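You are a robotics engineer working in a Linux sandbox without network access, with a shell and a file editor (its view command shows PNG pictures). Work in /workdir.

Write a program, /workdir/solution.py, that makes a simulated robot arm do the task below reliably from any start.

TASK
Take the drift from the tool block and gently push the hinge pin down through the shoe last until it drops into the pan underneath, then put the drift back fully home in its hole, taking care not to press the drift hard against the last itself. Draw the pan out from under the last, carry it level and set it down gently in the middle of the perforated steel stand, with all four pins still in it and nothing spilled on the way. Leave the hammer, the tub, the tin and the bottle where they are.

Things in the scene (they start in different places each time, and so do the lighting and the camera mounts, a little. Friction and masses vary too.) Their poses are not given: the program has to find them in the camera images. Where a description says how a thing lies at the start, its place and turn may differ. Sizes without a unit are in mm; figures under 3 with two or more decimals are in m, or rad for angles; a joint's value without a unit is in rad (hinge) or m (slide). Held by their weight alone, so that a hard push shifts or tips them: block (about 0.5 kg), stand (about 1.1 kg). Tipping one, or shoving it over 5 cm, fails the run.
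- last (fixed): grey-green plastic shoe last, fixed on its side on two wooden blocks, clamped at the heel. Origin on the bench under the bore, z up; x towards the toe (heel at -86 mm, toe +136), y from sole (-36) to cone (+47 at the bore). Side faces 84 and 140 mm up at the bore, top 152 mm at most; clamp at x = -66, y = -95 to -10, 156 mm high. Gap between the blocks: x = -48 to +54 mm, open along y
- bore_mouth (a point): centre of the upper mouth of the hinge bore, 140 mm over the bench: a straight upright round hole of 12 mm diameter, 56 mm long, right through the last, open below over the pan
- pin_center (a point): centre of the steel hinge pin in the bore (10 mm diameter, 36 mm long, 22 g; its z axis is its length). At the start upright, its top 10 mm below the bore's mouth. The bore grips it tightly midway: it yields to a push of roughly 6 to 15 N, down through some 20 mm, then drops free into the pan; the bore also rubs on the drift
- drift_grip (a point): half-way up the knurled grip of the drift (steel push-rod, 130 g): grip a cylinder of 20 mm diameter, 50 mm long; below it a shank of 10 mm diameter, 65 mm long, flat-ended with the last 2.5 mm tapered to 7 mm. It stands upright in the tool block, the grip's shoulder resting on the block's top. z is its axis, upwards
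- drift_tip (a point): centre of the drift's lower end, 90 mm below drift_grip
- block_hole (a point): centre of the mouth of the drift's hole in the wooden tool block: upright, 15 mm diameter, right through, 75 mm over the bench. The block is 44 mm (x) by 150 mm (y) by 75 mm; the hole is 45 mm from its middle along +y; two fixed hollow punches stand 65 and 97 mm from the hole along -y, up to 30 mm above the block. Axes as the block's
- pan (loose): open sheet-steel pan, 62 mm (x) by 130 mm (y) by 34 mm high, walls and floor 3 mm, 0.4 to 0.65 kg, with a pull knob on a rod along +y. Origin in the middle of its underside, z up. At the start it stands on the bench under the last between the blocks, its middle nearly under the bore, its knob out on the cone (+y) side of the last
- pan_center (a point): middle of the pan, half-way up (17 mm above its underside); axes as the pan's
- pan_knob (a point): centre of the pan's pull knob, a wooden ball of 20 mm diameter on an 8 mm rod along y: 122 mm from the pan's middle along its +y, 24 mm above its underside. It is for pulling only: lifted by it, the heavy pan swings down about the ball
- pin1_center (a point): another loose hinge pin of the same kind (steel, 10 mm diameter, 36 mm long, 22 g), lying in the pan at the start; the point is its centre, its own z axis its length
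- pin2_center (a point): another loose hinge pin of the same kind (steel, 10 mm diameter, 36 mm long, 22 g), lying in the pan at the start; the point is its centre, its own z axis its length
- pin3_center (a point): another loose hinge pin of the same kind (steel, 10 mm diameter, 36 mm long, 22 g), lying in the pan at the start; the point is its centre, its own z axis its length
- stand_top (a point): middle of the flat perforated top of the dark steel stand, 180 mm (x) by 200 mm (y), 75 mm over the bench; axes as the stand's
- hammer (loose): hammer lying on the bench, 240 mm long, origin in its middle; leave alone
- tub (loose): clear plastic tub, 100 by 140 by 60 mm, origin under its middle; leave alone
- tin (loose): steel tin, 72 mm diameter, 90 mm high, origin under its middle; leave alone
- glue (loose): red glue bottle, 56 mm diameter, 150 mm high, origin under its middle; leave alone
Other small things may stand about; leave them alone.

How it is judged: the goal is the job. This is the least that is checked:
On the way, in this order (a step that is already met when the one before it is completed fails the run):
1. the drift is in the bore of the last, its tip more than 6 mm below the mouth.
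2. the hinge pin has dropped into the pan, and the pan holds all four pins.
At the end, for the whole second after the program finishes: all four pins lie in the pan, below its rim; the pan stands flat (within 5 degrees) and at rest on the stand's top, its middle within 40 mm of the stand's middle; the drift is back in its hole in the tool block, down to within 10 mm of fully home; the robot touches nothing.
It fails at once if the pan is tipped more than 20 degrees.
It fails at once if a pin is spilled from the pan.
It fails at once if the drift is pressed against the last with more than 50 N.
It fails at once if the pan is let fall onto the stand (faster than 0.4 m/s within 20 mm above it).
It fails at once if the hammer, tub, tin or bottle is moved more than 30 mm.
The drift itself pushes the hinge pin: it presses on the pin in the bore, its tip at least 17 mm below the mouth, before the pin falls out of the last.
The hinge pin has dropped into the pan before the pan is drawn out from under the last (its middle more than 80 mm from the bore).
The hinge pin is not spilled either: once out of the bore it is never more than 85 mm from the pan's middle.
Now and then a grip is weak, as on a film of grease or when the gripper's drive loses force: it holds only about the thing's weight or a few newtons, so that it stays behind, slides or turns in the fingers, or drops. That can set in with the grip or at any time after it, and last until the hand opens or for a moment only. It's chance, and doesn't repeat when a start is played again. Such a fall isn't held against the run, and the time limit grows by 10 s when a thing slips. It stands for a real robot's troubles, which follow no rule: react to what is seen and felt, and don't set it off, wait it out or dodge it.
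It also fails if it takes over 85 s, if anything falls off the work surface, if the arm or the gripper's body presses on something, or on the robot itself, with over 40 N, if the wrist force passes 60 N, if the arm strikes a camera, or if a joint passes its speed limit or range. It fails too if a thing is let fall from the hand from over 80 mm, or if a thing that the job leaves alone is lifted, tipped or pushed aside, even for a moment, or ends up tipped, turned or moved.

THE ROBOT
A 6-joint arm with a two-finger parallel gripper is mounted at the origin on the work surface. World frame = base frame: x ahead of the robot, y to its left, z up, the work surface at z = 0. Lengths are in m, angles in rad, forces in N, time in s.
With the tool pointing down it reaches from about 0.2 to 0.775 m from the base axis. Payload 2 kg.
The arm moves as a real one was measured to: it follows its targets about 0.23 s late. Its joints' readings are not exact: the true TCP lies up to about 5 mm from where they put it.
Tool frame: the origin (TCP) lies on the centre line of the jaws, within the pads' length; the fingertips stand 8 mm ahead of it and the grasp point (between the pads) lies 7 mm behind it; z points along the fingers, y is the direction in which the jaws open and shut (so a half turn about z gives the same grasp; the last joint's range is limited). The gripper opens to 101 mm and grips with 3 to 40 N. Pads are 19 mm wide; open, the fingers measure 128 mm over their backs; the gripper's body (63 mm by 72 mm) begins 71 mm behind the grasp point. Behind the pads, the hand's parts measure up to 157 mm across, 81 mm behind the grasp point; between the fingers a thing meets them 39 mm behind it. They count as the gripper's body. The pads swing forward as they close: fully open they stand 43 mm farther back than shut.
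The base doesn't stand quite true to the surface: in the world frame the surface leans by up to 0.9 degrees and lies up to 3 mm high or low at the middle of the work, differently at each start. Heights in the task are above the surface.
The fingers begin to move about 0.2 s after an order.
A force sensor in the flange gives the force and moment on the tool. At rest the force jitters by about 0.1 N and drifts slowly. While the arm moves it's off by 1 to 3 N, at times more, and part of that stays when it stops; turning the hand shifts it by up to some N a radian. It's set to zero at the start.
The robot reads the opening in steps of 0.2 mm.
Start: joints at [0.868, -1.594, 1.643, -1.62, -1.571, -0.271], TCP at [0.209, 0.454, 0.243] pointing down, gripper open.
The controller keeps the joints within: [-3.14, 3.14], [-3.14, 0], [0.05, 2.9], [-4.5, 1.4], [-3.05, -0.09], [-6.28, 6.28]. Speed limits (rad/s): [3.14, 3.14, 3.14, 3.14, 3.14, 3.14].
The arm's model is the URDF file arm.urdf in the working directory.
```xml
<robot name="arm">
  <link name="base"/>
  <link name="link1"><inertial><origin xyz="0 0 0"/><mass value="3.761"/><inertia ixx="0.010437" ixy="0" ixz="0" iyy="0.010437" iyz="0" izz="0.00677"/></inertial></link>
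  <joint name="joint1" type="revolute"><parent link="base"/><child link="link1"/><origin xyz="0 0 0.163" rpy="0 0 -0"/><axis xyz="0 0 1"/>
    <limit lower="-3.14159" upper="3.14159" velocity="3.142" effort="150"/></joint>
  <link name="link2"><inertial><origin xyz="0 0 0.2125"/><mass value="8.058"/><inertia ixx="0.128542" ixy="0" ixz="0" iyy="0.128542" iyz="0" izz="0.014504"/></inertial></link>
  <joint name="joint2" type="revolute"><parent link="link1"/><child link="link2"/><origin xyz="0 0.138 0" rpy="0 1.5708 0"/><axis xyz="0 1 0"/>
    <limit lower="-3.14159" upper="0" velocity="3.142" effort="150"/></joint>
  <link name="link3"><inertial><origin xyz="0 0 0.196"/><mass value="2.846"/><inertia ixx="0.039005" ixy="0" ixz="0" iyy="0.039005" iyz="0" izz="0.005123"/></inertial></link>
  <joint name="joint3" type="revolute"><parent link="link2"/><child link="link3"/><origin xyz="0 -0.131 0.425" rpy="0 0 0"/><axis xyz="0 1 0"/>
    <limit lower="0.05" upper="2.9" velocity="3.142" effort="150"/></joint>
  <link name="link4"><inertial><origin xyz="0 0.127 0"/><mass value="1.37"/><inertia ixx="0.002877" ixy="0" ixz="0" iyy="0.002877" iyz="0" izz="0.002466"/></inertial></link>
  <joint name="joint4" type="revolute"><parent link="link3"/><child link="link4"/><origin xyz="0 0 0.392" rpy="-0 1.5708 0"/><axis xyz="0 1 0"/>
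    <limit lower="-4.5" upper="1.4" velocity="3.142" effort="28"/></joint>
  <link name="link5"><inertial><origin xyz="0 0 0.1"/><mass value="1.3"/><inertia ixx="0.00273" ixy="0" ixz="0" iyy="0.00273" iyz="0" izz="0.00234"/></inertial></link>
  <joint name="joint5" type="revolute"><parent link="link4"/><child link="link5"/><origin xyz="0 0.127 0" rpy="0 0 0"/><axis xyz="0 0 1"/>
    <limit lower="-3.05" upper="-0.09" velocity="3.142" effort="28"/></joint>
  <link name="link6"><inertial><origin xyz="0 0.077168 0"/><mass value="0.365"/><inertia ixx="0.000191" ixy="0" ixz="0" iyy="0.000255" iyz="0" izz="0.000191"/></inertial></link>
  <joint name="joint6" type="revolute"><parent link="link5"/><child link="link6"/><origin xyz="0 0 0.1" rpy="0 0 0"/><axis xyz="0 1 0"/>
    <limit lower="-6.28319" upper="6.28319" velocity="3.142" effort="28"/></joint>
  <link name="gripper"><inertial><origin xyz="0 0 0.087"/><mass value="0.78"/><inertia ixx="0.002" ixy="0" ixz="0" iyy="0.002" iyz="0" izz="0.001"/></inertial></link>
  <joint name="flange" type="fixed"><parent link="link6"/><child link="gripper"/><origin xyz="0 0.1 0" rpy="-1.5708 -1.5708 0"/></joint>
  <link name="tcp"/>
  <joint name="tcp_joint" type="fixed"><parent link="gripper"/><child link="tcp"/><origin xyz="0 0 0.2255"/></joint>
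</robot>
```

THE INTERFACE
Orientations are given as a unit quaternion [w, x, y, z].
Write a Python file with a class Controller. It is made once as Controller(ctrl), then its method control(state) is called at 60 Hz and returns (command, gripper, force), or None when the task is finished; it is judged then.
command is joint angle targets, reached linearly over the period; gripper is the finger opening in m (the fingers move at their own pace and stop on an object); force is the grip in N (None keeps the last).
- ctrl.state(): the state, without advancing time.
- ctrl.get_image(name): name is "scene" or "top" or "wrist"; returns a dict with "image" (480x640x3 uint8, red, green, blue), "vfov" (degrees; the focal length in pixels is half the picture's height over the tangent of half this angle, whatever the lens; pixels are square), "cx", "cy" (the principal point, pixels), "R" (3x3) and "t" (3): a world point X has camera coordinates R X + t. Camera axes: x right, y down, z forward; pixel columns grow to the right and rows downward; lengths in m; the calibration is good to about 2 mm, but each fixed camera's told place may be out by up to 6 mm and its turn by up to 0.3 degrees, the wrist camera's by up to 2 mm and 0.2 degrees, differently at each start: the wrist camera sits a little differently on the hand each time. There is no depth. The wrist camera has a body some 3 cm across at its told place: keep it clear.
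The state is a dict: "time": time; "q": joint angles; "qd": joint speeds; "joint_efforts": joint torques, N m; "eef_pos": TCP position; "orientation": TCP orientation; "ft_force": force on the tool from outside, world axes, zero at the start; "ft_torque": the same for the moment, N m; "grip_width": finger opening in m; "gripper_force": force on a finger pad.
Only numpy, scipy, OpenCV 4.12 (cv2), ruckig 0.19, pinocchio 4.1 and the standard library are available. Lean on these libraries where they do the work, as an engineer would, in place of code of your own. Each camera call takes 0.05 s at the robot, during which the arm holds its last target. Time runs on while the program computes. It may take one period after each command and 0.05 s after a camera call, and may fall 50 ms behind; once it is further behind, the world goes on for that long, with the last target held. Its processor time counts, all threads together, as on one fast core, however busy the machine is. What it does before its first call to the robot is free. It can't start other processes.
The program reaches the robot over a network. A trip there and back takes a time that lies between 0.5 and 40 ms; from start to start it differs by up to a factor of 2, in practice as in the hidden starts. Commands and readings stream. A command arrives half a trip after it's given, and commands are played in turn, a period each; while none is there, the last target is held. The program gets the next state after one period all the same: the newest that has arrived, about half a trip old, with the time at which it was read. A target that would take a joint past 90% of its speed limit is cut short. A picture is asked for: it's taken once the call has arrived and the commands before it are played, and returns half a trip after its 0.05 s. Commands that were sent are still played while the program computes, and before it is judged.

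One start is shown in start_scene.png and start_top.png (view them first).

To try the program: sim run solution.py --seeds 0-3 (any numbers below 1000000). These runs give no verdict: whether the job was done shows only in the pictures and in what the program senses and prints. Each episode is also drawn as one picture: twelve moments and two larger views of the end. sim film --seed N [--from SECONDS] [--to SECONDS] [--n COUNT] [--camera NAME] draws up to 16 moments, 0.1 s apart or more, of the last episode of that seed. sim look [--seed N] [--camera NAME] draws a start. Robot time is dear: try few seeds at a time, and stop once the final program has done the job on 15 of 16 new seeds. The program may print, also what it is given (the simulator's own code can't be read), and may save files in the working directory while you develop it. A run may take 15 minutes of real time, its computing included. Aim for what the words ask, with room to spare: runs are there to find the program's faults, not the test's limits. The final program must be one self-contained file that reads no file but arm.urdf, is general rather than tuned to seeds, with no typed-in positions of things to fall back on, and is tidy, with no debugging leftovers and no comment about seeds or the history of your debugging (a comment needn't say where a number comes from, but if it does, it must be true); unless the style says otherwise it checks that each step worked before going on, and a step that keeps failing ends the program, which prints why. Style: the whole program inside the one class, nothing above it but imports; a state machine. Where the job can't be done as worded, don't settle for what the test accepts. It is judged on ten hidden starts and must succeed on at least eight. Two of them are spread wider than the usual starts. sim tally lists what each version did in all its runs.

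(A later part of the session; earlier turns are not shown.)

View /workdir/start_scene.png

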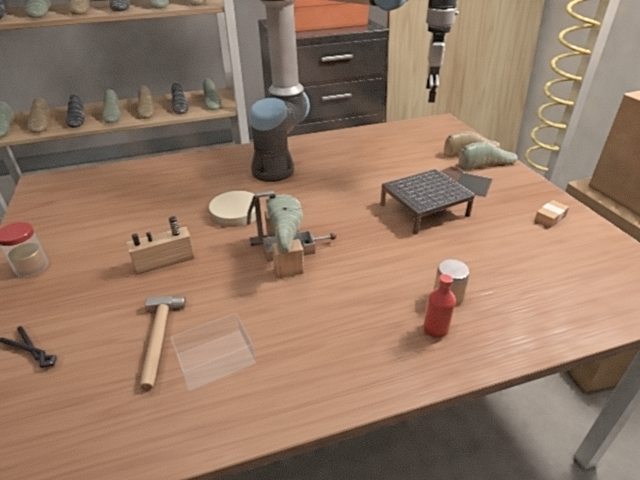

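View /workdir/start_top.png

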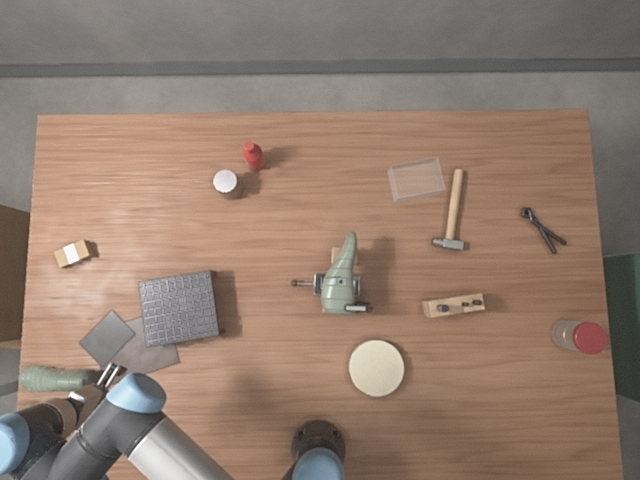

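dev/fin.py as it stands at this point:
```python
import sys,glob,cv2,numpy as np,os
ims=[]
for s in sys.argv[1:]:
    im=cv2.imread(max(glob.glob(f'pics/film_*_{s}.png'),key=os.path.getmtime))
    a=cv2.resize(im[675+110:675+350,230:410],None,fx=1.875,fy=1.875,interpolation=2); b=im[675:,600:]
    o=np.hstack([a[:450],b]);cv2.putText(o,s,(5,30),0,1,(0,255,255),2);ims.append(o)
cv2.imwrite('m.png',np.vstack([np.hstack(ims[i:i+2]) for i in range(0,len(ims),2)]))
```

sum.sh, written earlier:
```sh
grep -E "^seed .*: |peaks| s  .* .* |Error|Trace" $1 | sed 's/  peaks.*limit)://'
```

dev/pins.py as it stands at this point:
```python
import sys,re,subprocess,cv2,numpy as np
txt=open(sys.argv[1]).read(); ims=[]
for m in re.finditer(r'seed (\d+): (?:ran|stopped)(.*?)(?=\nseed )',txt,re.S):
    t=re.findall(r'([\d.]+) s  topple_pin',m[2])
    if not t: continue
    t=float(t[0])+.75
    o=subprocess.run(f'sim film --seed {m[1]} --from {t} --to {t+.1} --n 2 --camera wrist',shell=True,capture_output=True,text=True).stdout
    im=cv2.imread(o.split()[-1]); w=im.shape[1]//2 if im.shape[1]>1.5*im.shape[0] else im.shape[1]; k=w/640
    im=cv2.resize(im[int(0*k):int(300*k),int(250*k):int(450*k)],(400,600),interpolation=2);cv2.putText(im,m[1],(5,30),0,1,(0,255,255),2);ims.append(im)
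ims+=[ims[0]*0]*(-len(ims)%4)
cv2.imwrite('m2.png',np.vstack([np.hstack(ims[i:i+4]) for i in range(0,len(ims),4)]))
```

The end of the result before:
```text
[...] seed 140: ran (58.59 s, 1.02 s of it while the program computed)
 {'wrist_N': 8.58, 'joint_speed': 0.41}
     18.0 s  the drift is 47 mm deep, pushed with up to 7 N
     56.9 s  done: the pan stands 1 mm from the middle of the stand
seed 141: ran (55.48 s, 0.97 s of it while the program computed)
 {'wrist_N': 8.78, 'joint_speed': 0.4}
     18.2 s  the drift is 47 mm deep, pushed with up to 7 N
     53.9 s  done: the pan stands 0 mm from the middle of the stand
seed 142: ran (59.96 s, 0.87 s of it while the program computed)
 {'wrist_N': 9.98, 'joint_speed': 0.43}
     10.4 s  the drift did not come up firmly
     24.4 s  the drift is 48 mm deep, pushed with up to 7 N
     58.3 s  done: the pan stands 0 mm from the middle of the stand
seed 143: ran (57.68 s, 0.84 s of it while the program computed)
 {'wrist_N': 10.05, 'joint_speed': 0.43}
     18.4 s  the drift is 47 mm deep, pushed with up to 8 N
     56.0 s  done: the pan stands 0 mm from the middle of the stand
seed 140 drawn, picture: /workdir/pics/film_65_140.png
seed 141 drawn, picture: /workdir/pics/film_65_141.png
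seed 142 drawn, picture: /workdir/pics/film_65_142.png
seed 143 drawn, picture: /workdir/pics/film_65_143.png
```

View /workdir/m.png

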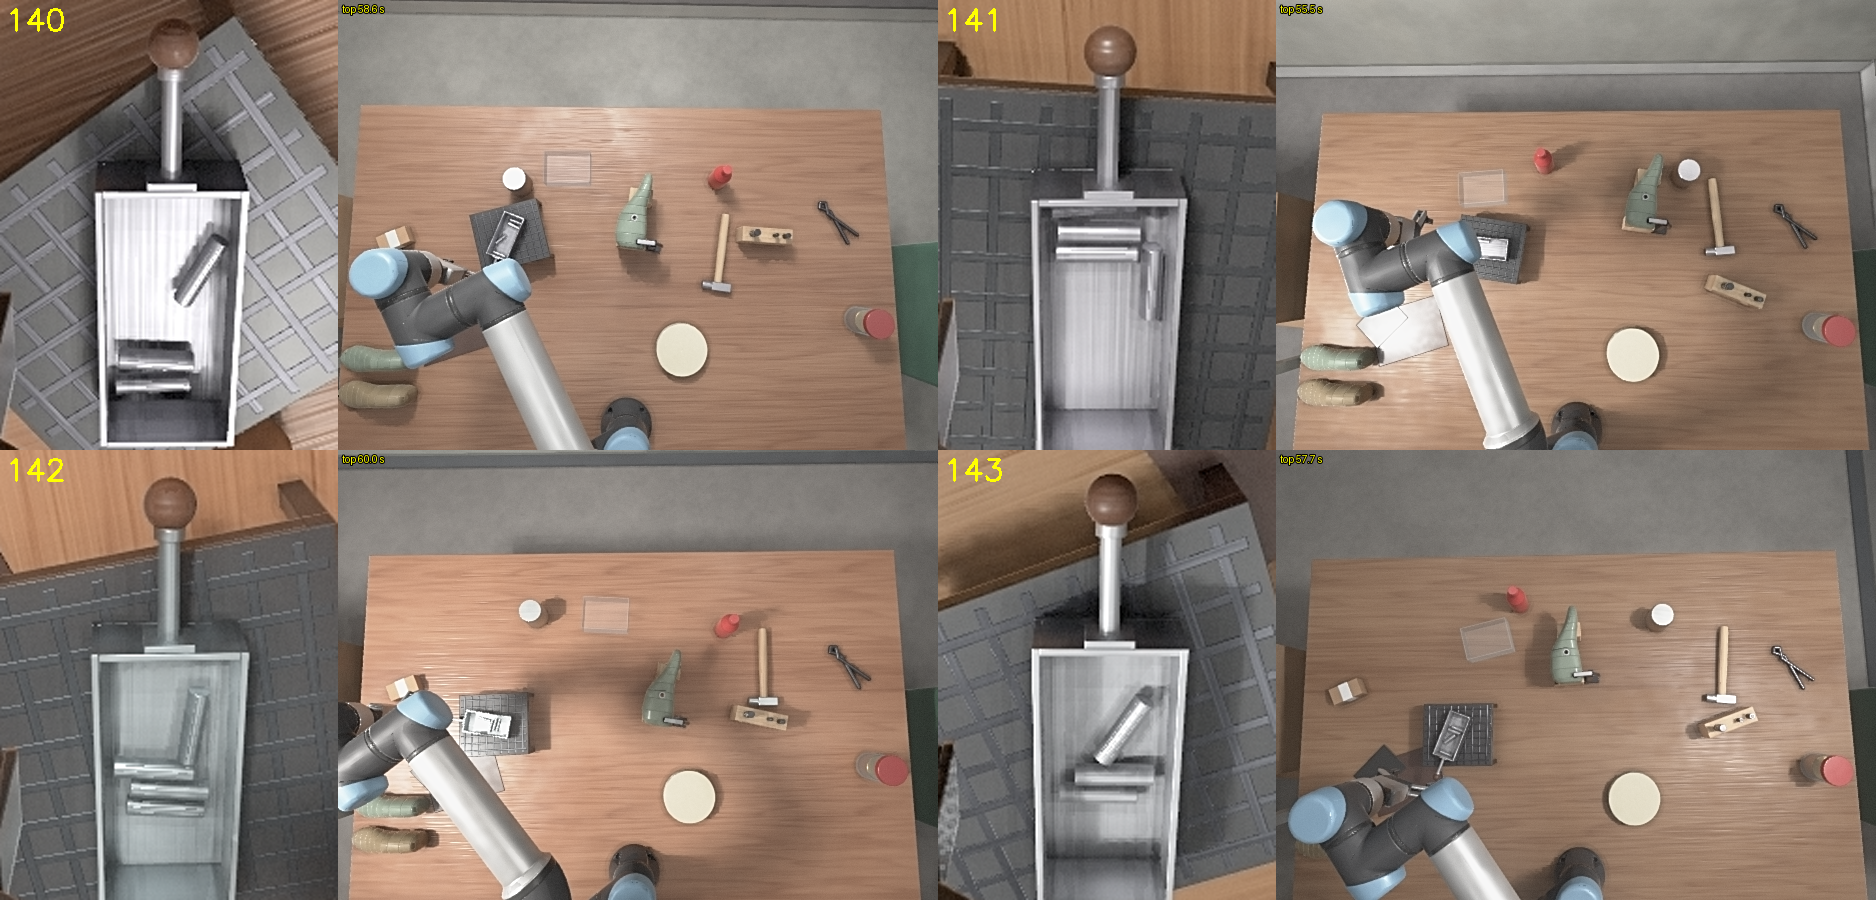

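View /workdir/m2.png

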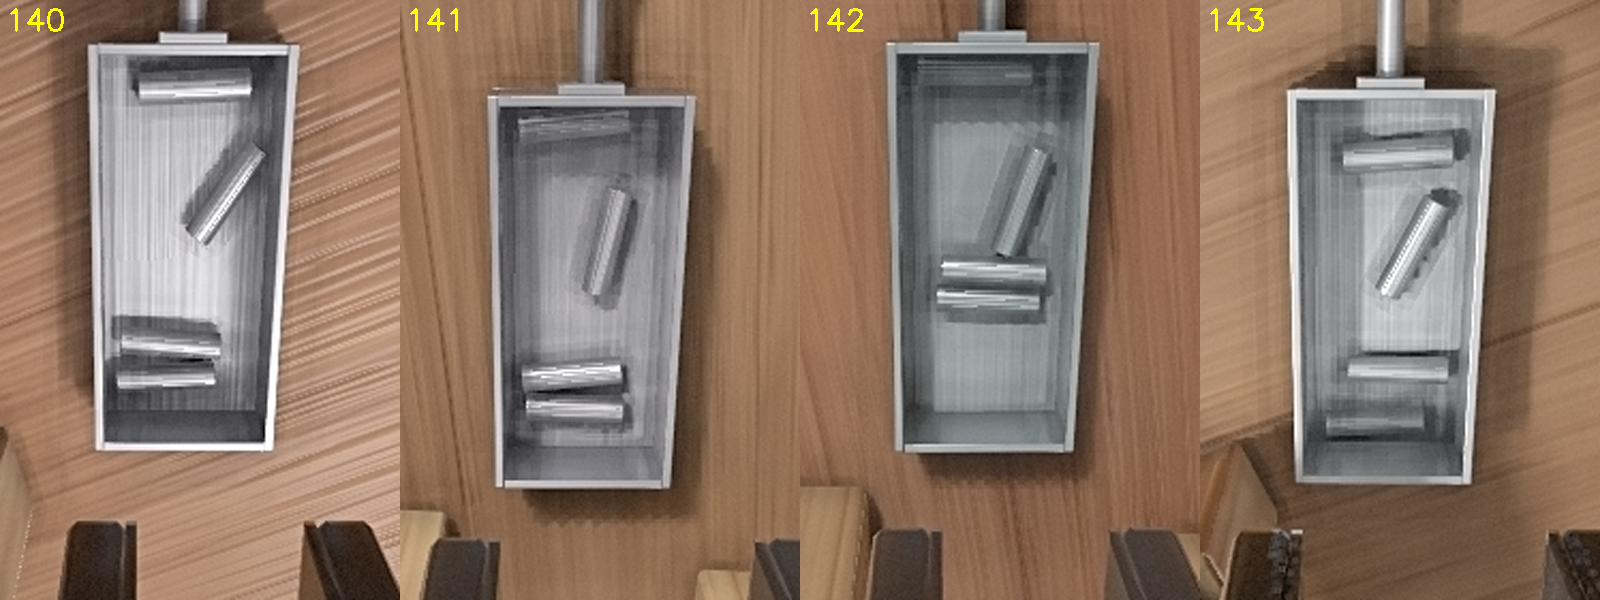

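```bash
cd /workdir; sim run solution.py --seeds 144-149 > w3.txt; bash dev/sum.sh w3.txt; python3 dev/fin.py 144 145 146 147 148 149; python3 dev/pins.py w3.txt
```

View /workdir/m.png

View /workdir/m2.png

```text
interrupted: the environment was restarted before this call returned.
```

```text
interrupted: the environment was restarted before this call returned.
```

```text
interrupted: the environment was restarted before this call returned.
```

Call bash:
```json
{"restart": true}
```

```bash
cd /workdir; md5sum solution.py; pgrep -af 'sim ' ; ls -l w3.txt; cat w3.txt | grep -v '  [a-z_]*$' | head -50; timeout 30 sim tally | tail -6; ls -lt pics | head -8
```

```text
c191c80753af193c2e9b58b547240128  solution.py
-rw-r--r-- 1 agent agent 3802 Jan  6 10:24 w3.txt
seed 144: ran (53.24 s, 1.06 s of it while the program computed)
  peaks (forces smoothed over 0.04 s; joint_speed as a share of its limit): {'wrist_N': 8.72, 'joint_speed': 0.46}
  printed:
     17.4 s  the drift is 47 mm deep, pushed with up to 8 N
     51.6 s  done: the pan stands 0 mm from the middle of the stand
seed 145: ran (61.31 s, 0.93 s of it while the program computed)
  peaks (forces smoothed over 0.04 s; joint_speed as a share of its limit): {'wrist_N': 10.45, 'joint_speed': 0.44}
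  printed:
     10.6 s  the drift did not come up firmly
     24.6 s  the drift is 47 mm deep, pushed with up to 7 N
     59.6 s  done: the pan stands 1 mm from the middle of the stand
seed 146: ran (60.95 s, 1.07 s of it while the program computed)
  peaks (forces smoothed over 0.04 s; joint_speed as a share of its limit): {'wrist_N': 35.47, 'joint_speed': 0.47}
  printed:
     10.2 s  the drift did not come up firmly
     24.1 s  the drift is 48 mm deep, pushed with up to 7 N
     59.3 s  done: the pan stands 0 mm from the middle of the stand
seed 147: ran (53.52 s, 0.97 s of it while the program computed)
  peaks (forces smoothed over 0.04 s; joint_speed as a share of its limit): {'wrist_N': 9.72, 'joint_speed': 0.48}
  printed:
     17.6 s  the drift is 47 mm deep, pushed with up to 7 N
     52.0 s  done: the pan stands 0 mm from the middle of the stand
seed 148: ran (56.23 s, 0.68 s of it while the program computed)
  peaks (forces smoothed over 0.04 s; joint_speed as a share of its limit): {'wrist_N': 9.83, 'joint_speed': 0.44}
  printed:
     18.0 s  the drift is 47 mm deep, pushed with up to 7 N
     54.6 s  done: the pan stands 0 mm from the middle of the stand
version 22, solution.py: 16 runs, on seeds 110-125; peak wrist force 20 N, highest fall 56 mm, largest shift of a thing to be left alone 0 mm
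version 23, dev/run.py: 2 runs, on seeds 114,120; peak wrist force 12 N, highest fall 48 mm, largest shift of a thing to be left alone 0 mm
version 24, dev/run.py: 1 runs, on seeds 124; peak wrist force 9 N, highest fall 56 mm, largest shift of a thing to be left alone 0 mm
version 25, solution.py: 4 runs, on seeds 130-133; peak wrist force 12 N, highest fall 54 mm, largest shift of a thing to be left alone 0 mm
version 26, dev/run.py: 1 runs, on seeds 132; peak wrist force 9 N, highest fall 43 mm, largest shift of a thing to be left alone 0 mm
version 27, solution.py as it stands: 10 runs, on seeds 140-149; peak wrist force 36 N, highest fall 55 mm, largest shift of a thing to be left alone 0 mm
total 265792
-rw-r--r-- 1 agent agent  815529 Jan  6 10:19 part_201_143.png
-rw-r--r-- 1 agent agent  675447 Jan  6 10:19 part_200_142.png
-rw-r--r-- 1 agent agent  678363 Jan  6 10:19 part_199_141.png
-rw-r--r-- 1 agent agent  828552 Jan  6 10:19 part_198_140.png
-rw-r--r-- 1 agent agent 1884611 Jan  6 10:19 film_65_143.png
-rw-r--r-- 1 agent agent 1886615 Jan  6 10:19 film_65_142.png
-rw-r--r-- 1 agent agent 1885082 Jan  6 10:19 film_65_141.png
```

```bash
cd /workdir; (timeout 480 sim run solution.py --seeds 150-155 > w4.txt 2>&1 &) ; cat > dev/last.py <<'E'
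import sys,re,subprocess,cv2,numpy as np
txt=open(sys.argv[1]).read()+'\nseed '; cols=[]
def fr(s,t,cam):
    o=subprocess.run(f'sim film --seed {s} --from {t} --to {t+.1} --n 2 --camera {cam}',shell=True,capture_output=True,text=True,timeout=40)
    return cv2.imread(o.stdout.split()[-1])[:,:600]
for m in re.finditer(r'seed (\d+): (?:ran|stopped)(.*?)(?=\nseed )',txt,re.S):
    t=float(re.findall(r'([\d.]+) s  topple_pin',m[2])[0]);e=float(re.findall(r'([\d.]+) s  ',m[2])[-1])
    a=cv2.resize(fr(m[1],t+.75,'wrist')[0:280,235:420],(300,450));b=cv2.resize(fr(m[1],e-.85,'wrist')[70:350,235:420],(300,450))
    cv2.putText(a,m[1],(5,30),0,1,(0,255,255),2);cols.append(np.hstack([a,b,fr(m[1],e,'top')[:,150:550]]))
cols+=[cols[0]*0]*(len(cols)%2)
cv2.imwrite(sys.argv[2],np.vstack([np.hstack(cols[i:i+2]) for i in range(0,len(cols),2)]))
E
timeout 120 python3 dev/last.py w3.txt m.png; sed -n '/seed 146/,/seed 147/p' w3.txt; timeout 30 sim film --seed 149 --n 16 --camera wrist
```

View /workdir/m.png

```text
seed 146: ran (60.95 s, 1.07 s of it while the program computed)
  peaks (forces smoothed over 0.04 s; joint_speed as a share of its limit): {'wrist_N': 35.47, 'joint_speed': 0.47}
  printed:
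      0.0 s  survey
      0.0 s  measure_bore
      3.5 s  grasp_drift
      8.2 s  lift_drift
     10.2 s  the drift did not come up firmly
     10.2 s  grasp_drift
     14.8 s  lift_drift
     16.4 s  enter_bore
     20.8 s  push_pin
     24.1 s  the drift is 48 mm deep, pushed with up to 7 N
     24.1 s  lift_drift
     25.8 s  stow_drift
     32.9 s  check_drift
     34.9 s  measure_pan
     37.1 s  draw_pan
     42.7 s  measure_pan
     44.7 s  topple_pin
     47.8 s  grasp_pan
     50.6 s  carry_pan
     54.0 s  set_down
     57.0 s  measure_pan
     59.3 s  done: the pan stands 0 mm from the middle of the stand
seed 147: ran (53.52 s, 0.97 s of it while the program computed)
picture: /workdir/pics/part_217_149.png
```

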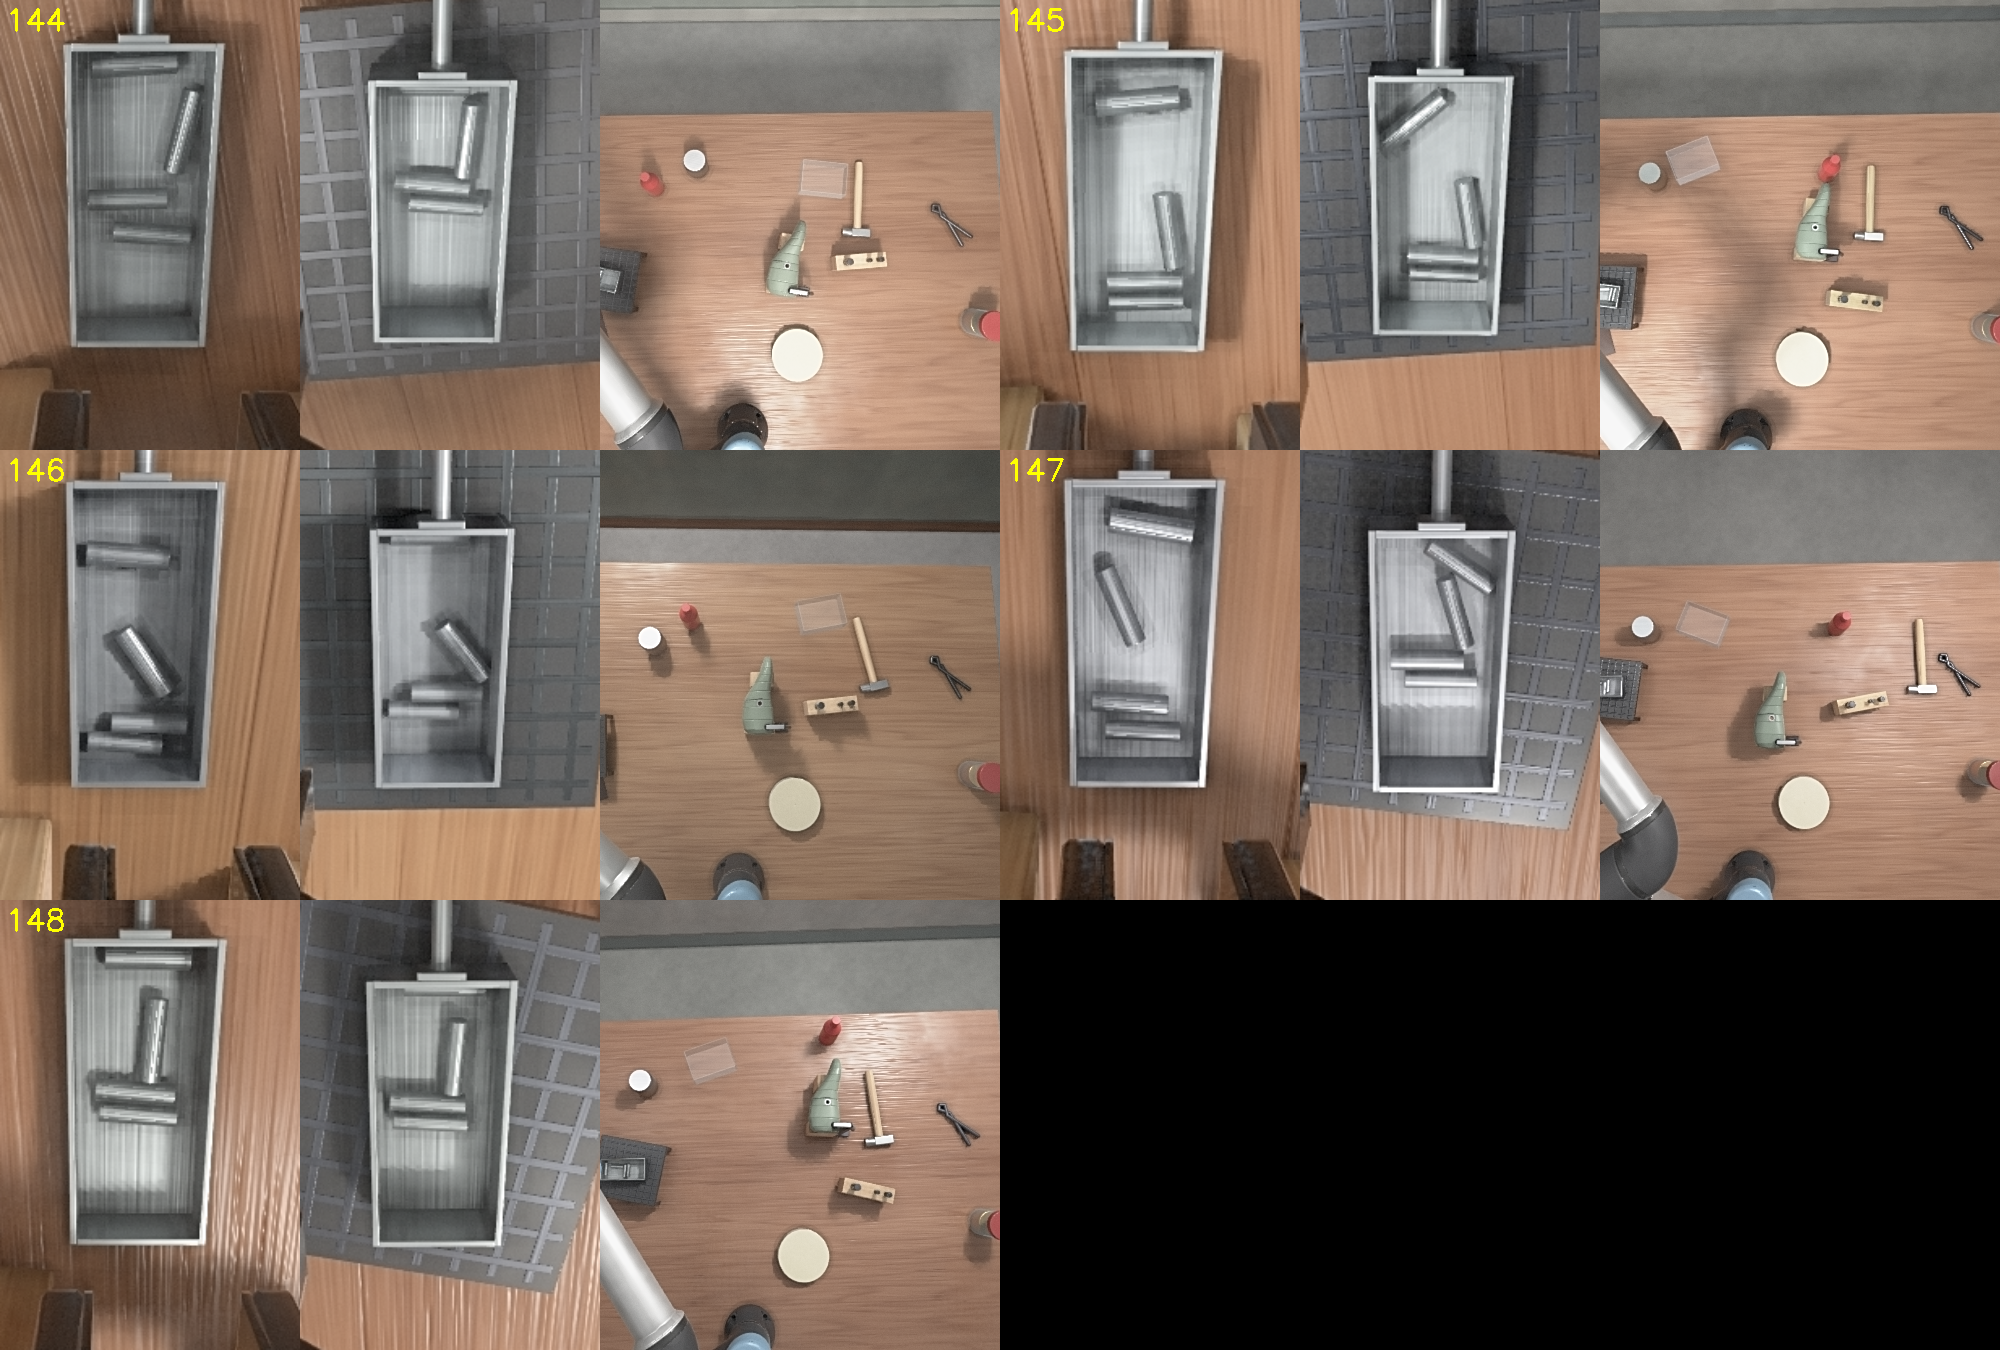

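View /workdir/pics/part_217_149.png

```bash
cd /workdir; cp $(timeout 30 sim film --seed 146 --from 45.5 --to 57.5 --n 16 --camera wrist | awk '{print $NF}') m2.png; cp $(timeout 30 sim film --seed 146 --from 7.5 --to 10.5 --n 16 --camera wrist | awk '{print $NF}') m3.png
```

View /workdir/m2.png

View /workdir/m3.png

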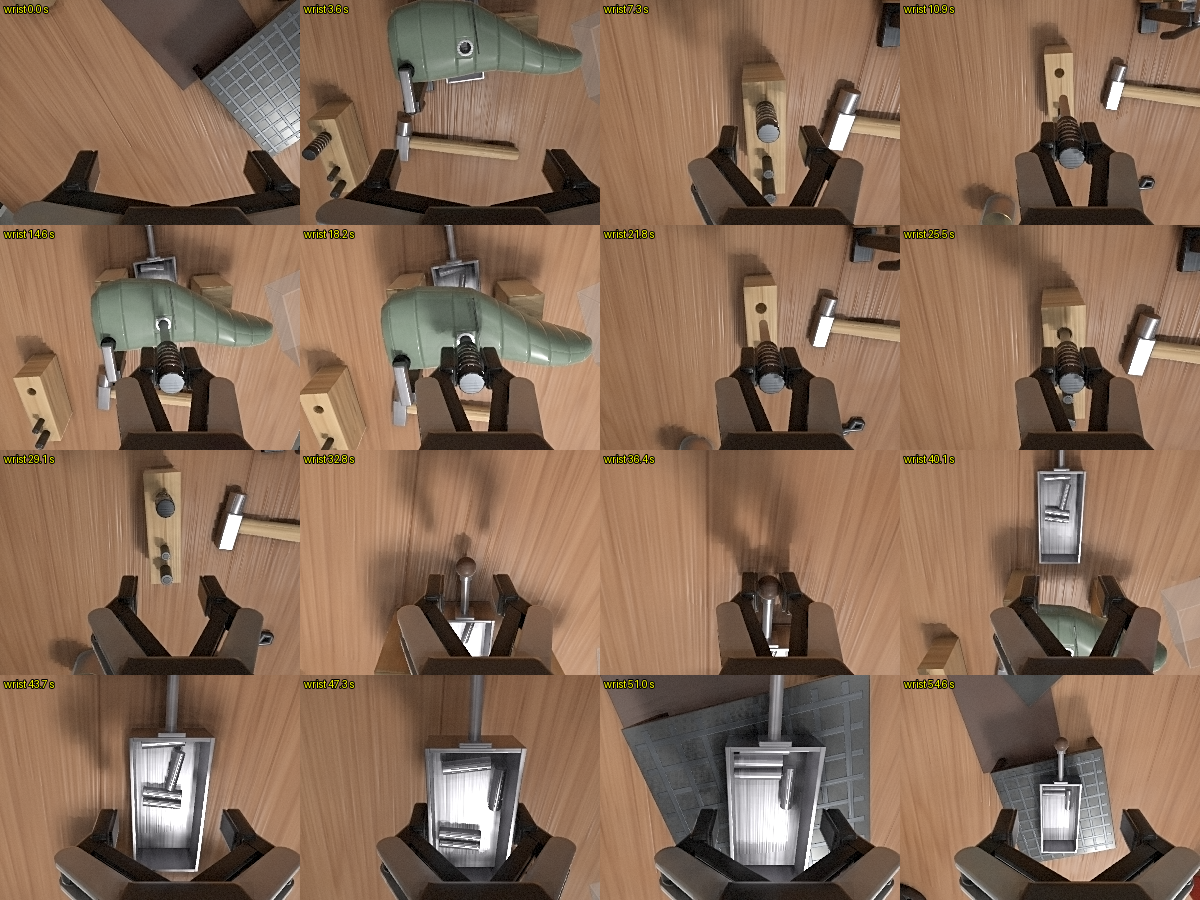

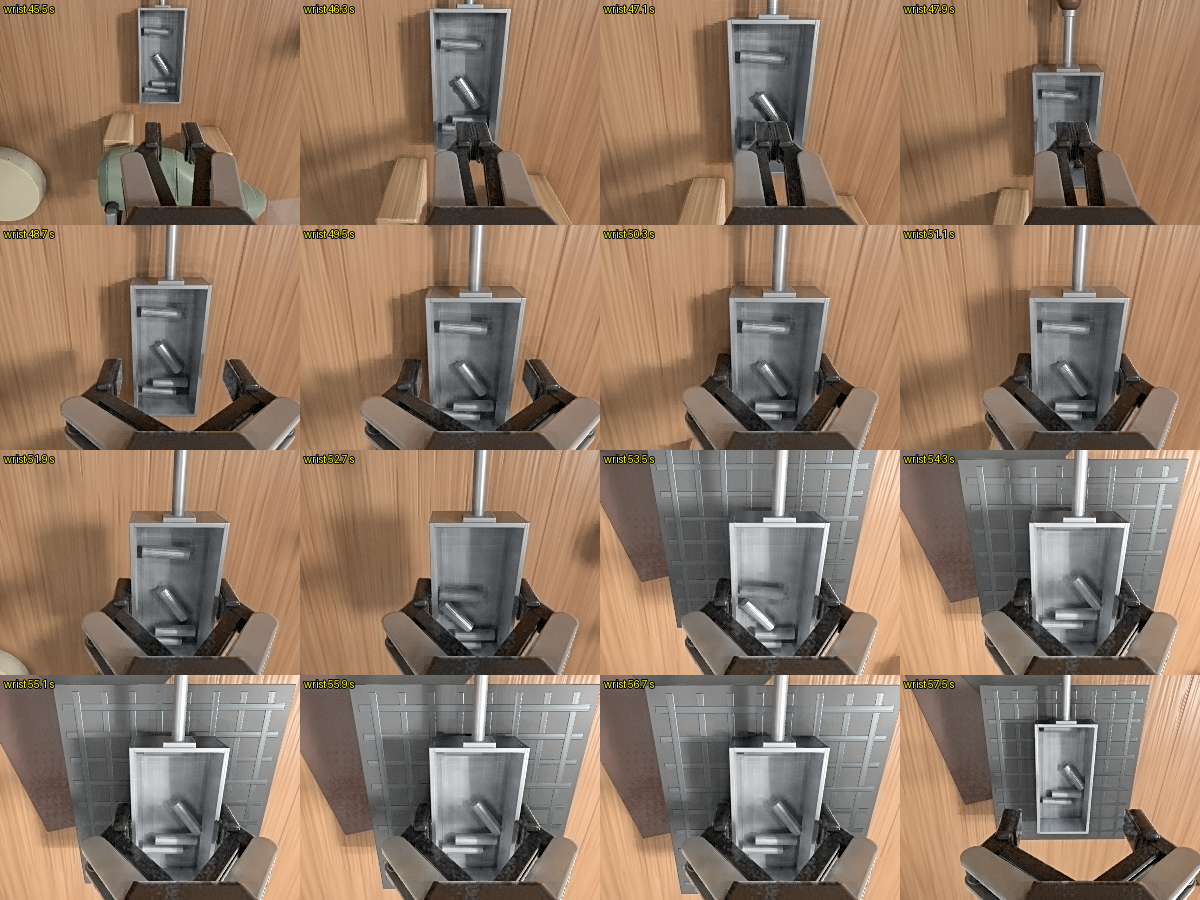

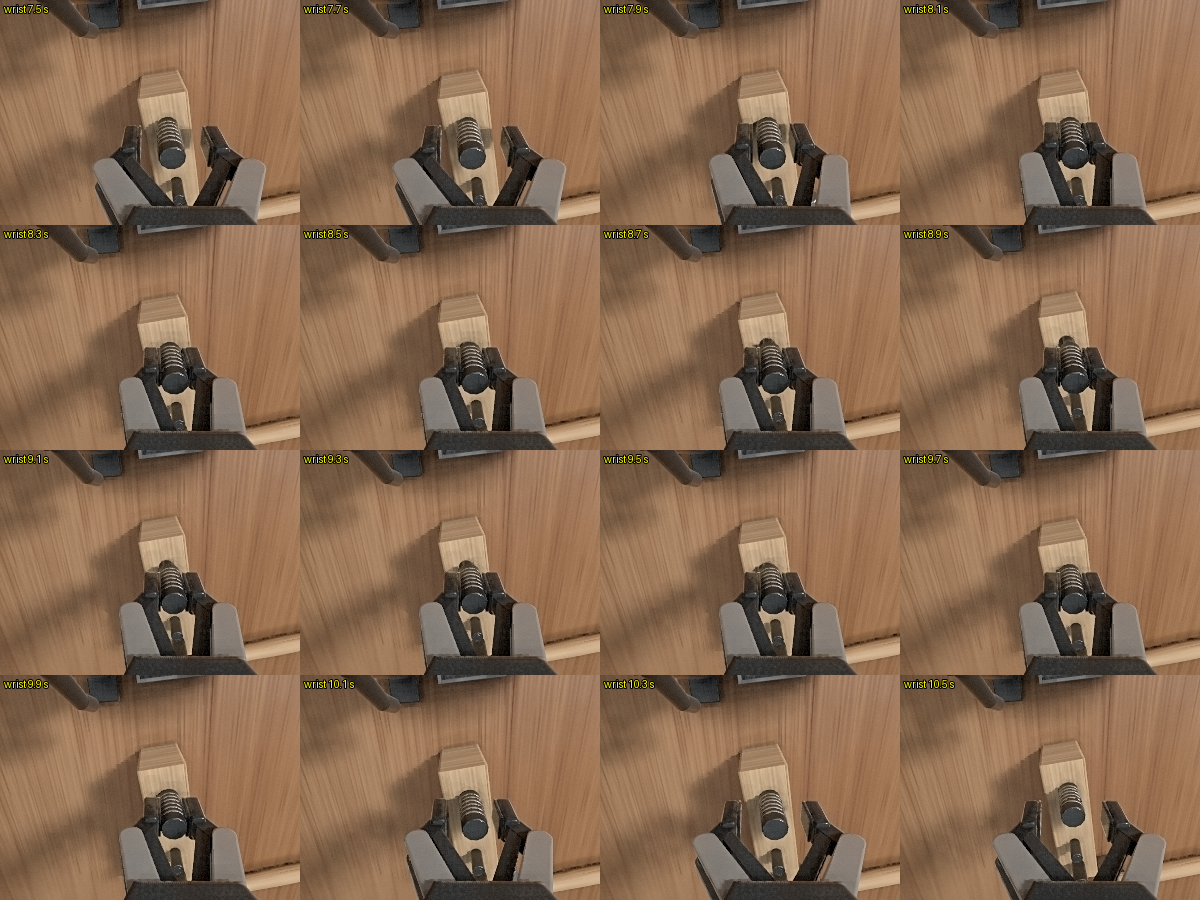

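```bash
cd /workdir; for i in $(seq 1 75); do grep -q 'seed 155: ' w4.txt && break; sleep 5; done; sleep 3; bash dev/sum.sh w4.txt; timeout 90 python3 dev/last.py w4.txt m.png; timeout 20 sim tally | tail -1; md5sum solution.py; awk 'length>120' solution.py; grep -n -i 'seed\|debug\|pickle\|pin_top_model\|levelled' solution.py
```

View /workdir/m.png

```text
seed 150: ran (54.91 s, 0.97 s of it while the program computed)
 {'wrist_N': 10.23, 'joint_speed': 0.43}
     18.0 s  the drift is 47 mm deep, pushed with up to 6 N
     53.3 s  done: the pan stands 1 mm from the middle of the stand
seed 151: ran (56.01 s, 0.91 s of it while the program computed)
 {'wrist_N': 10.48, 'joint_speed': 0.48}
     17.7 s  the drift is 48 mm deep, pushed with up to 7 N
     54.4 s  done: the pan stands 1 mm from the middle of the stand
seed 152: ran (56.42 s, 0.81 s of it while the program computed)
 {'wrist_N': 9.48, 'joint_speed': 0.45}
     18.2 s  the drift is 48 mm deep, pushed with up to 7 N
     54.9 s  done: the pan stands 1 mm from the middle of the stand
seed 153: ran (54.76 s, 0.74 s of it while the program computed)
 {'wrist_N': 8.0, 'joint_speed': 0.47}
     17.5 s  the drift is 48 mm deep, pushed with up to 7 N
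     53.1 s  done: the pan stands 0 mm from the middle of the stand
seed 154: ran (56.69 s, 0.97 s of it while the program computed)
 {'wrist_N': 10.65, 'joint_speed': 0.38}
     18.4 s  the drift is 47 mm deep, pushed with up to 7 N
     55.0 s  done: the pan stands 1 mm from the middle of the stand
seed 155: ran (55.13 s, 1.1 s of it while the program computed)
 {'wrist_N': 10.56, 'joint_speed': 0.43}
     18.2 s  the drift is 48 mm deep, pushed with up to 6 N
     53.5 s  done: the pan stands 0 mm from the middle of the stand
version 27, solution.py as it stands: 16 runs, on seeds 140-155; peak wrist force 36 N, highest fall 56 mm, largest shift of a thing to be left alone 0 mm
c191c80753af193c2e9b58b547240128  solution.py
```

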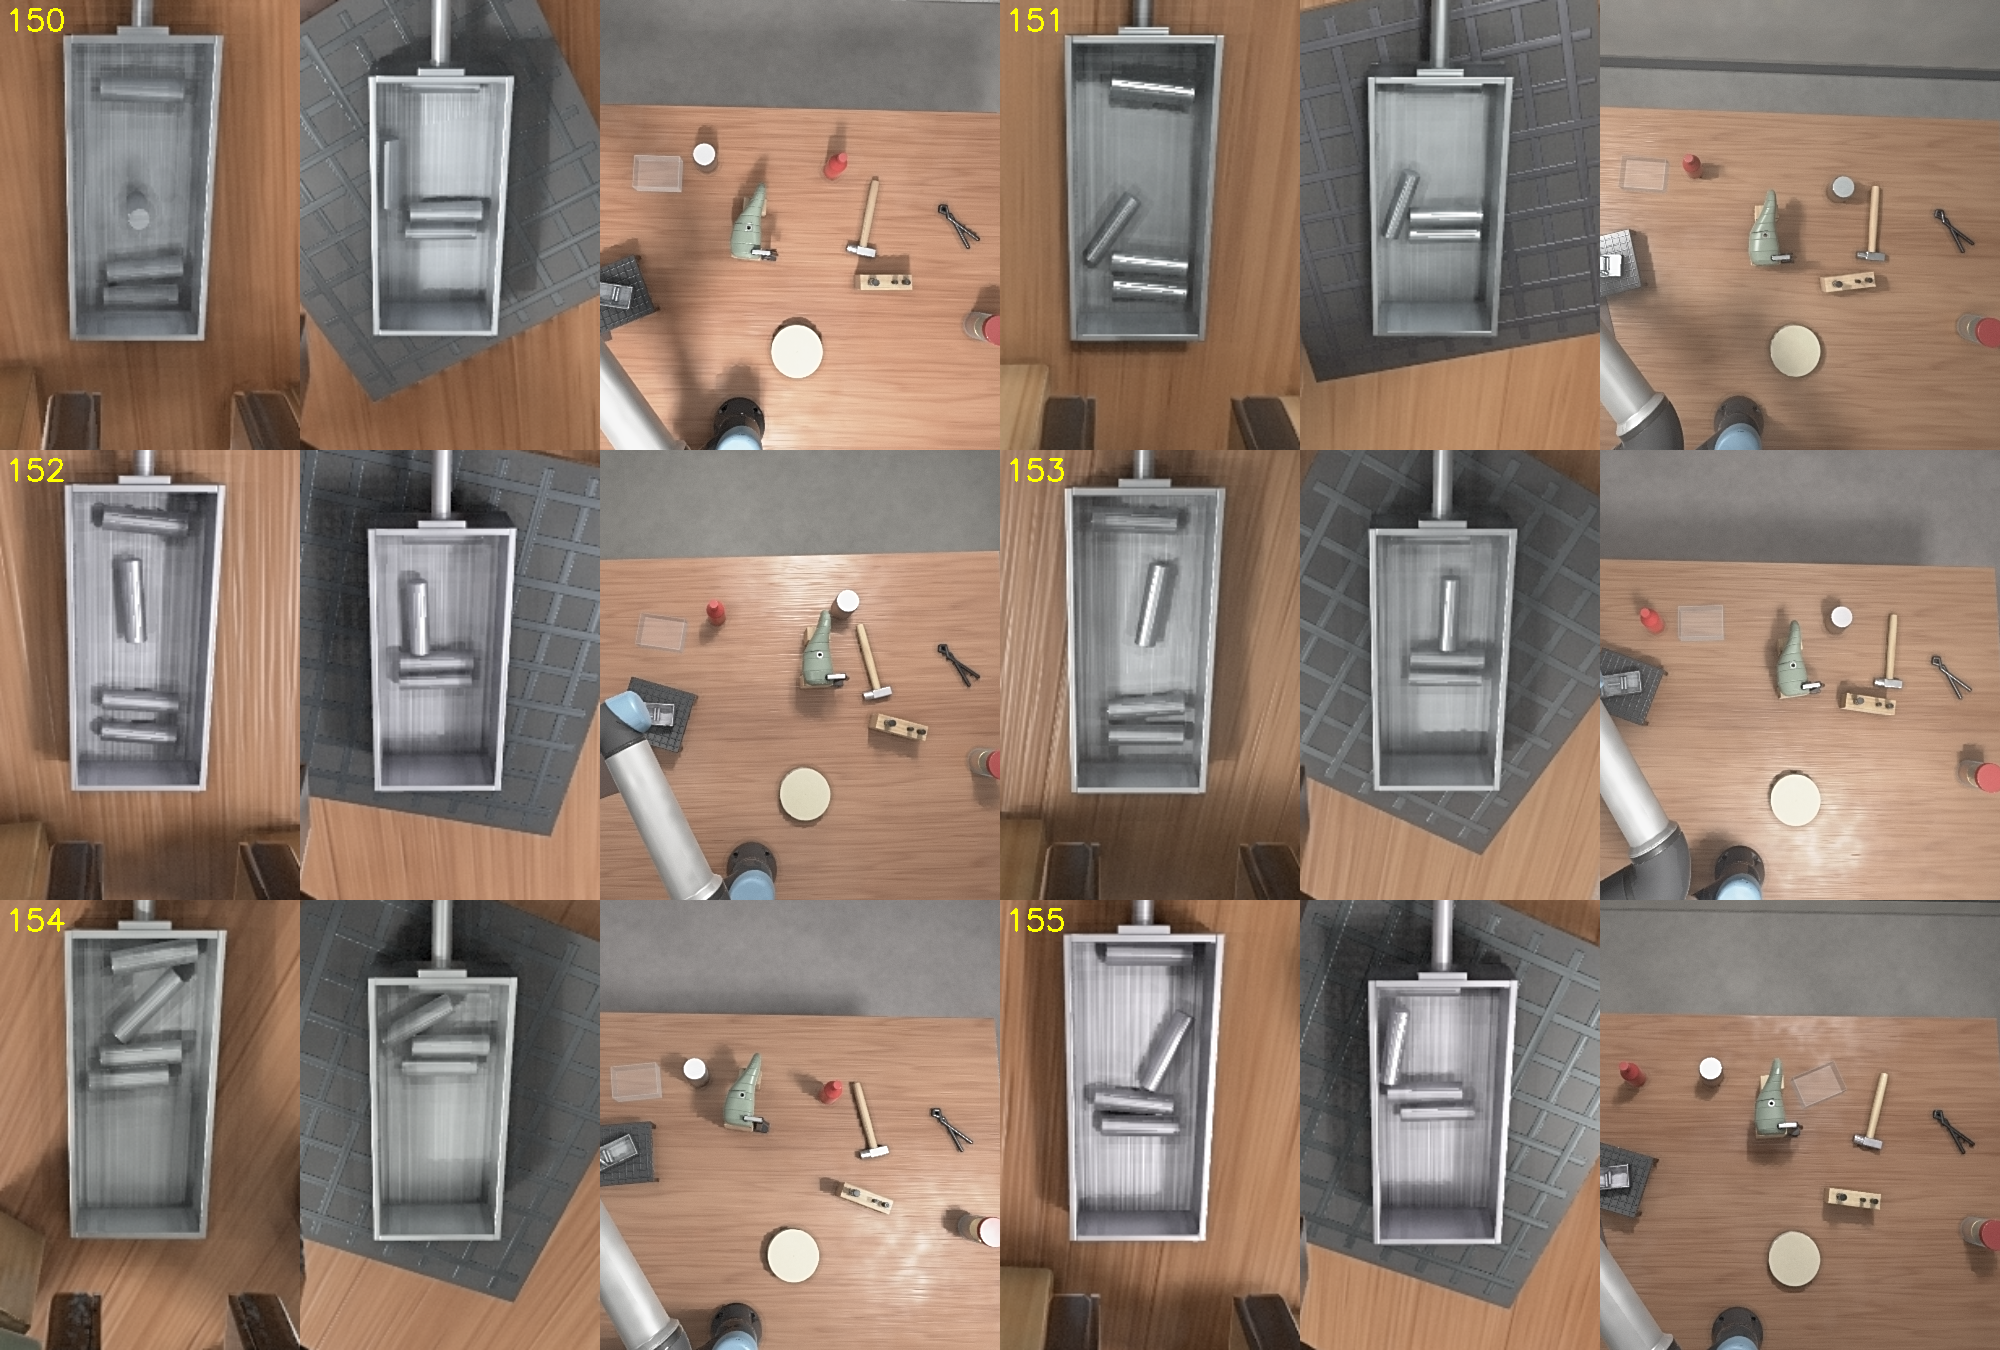

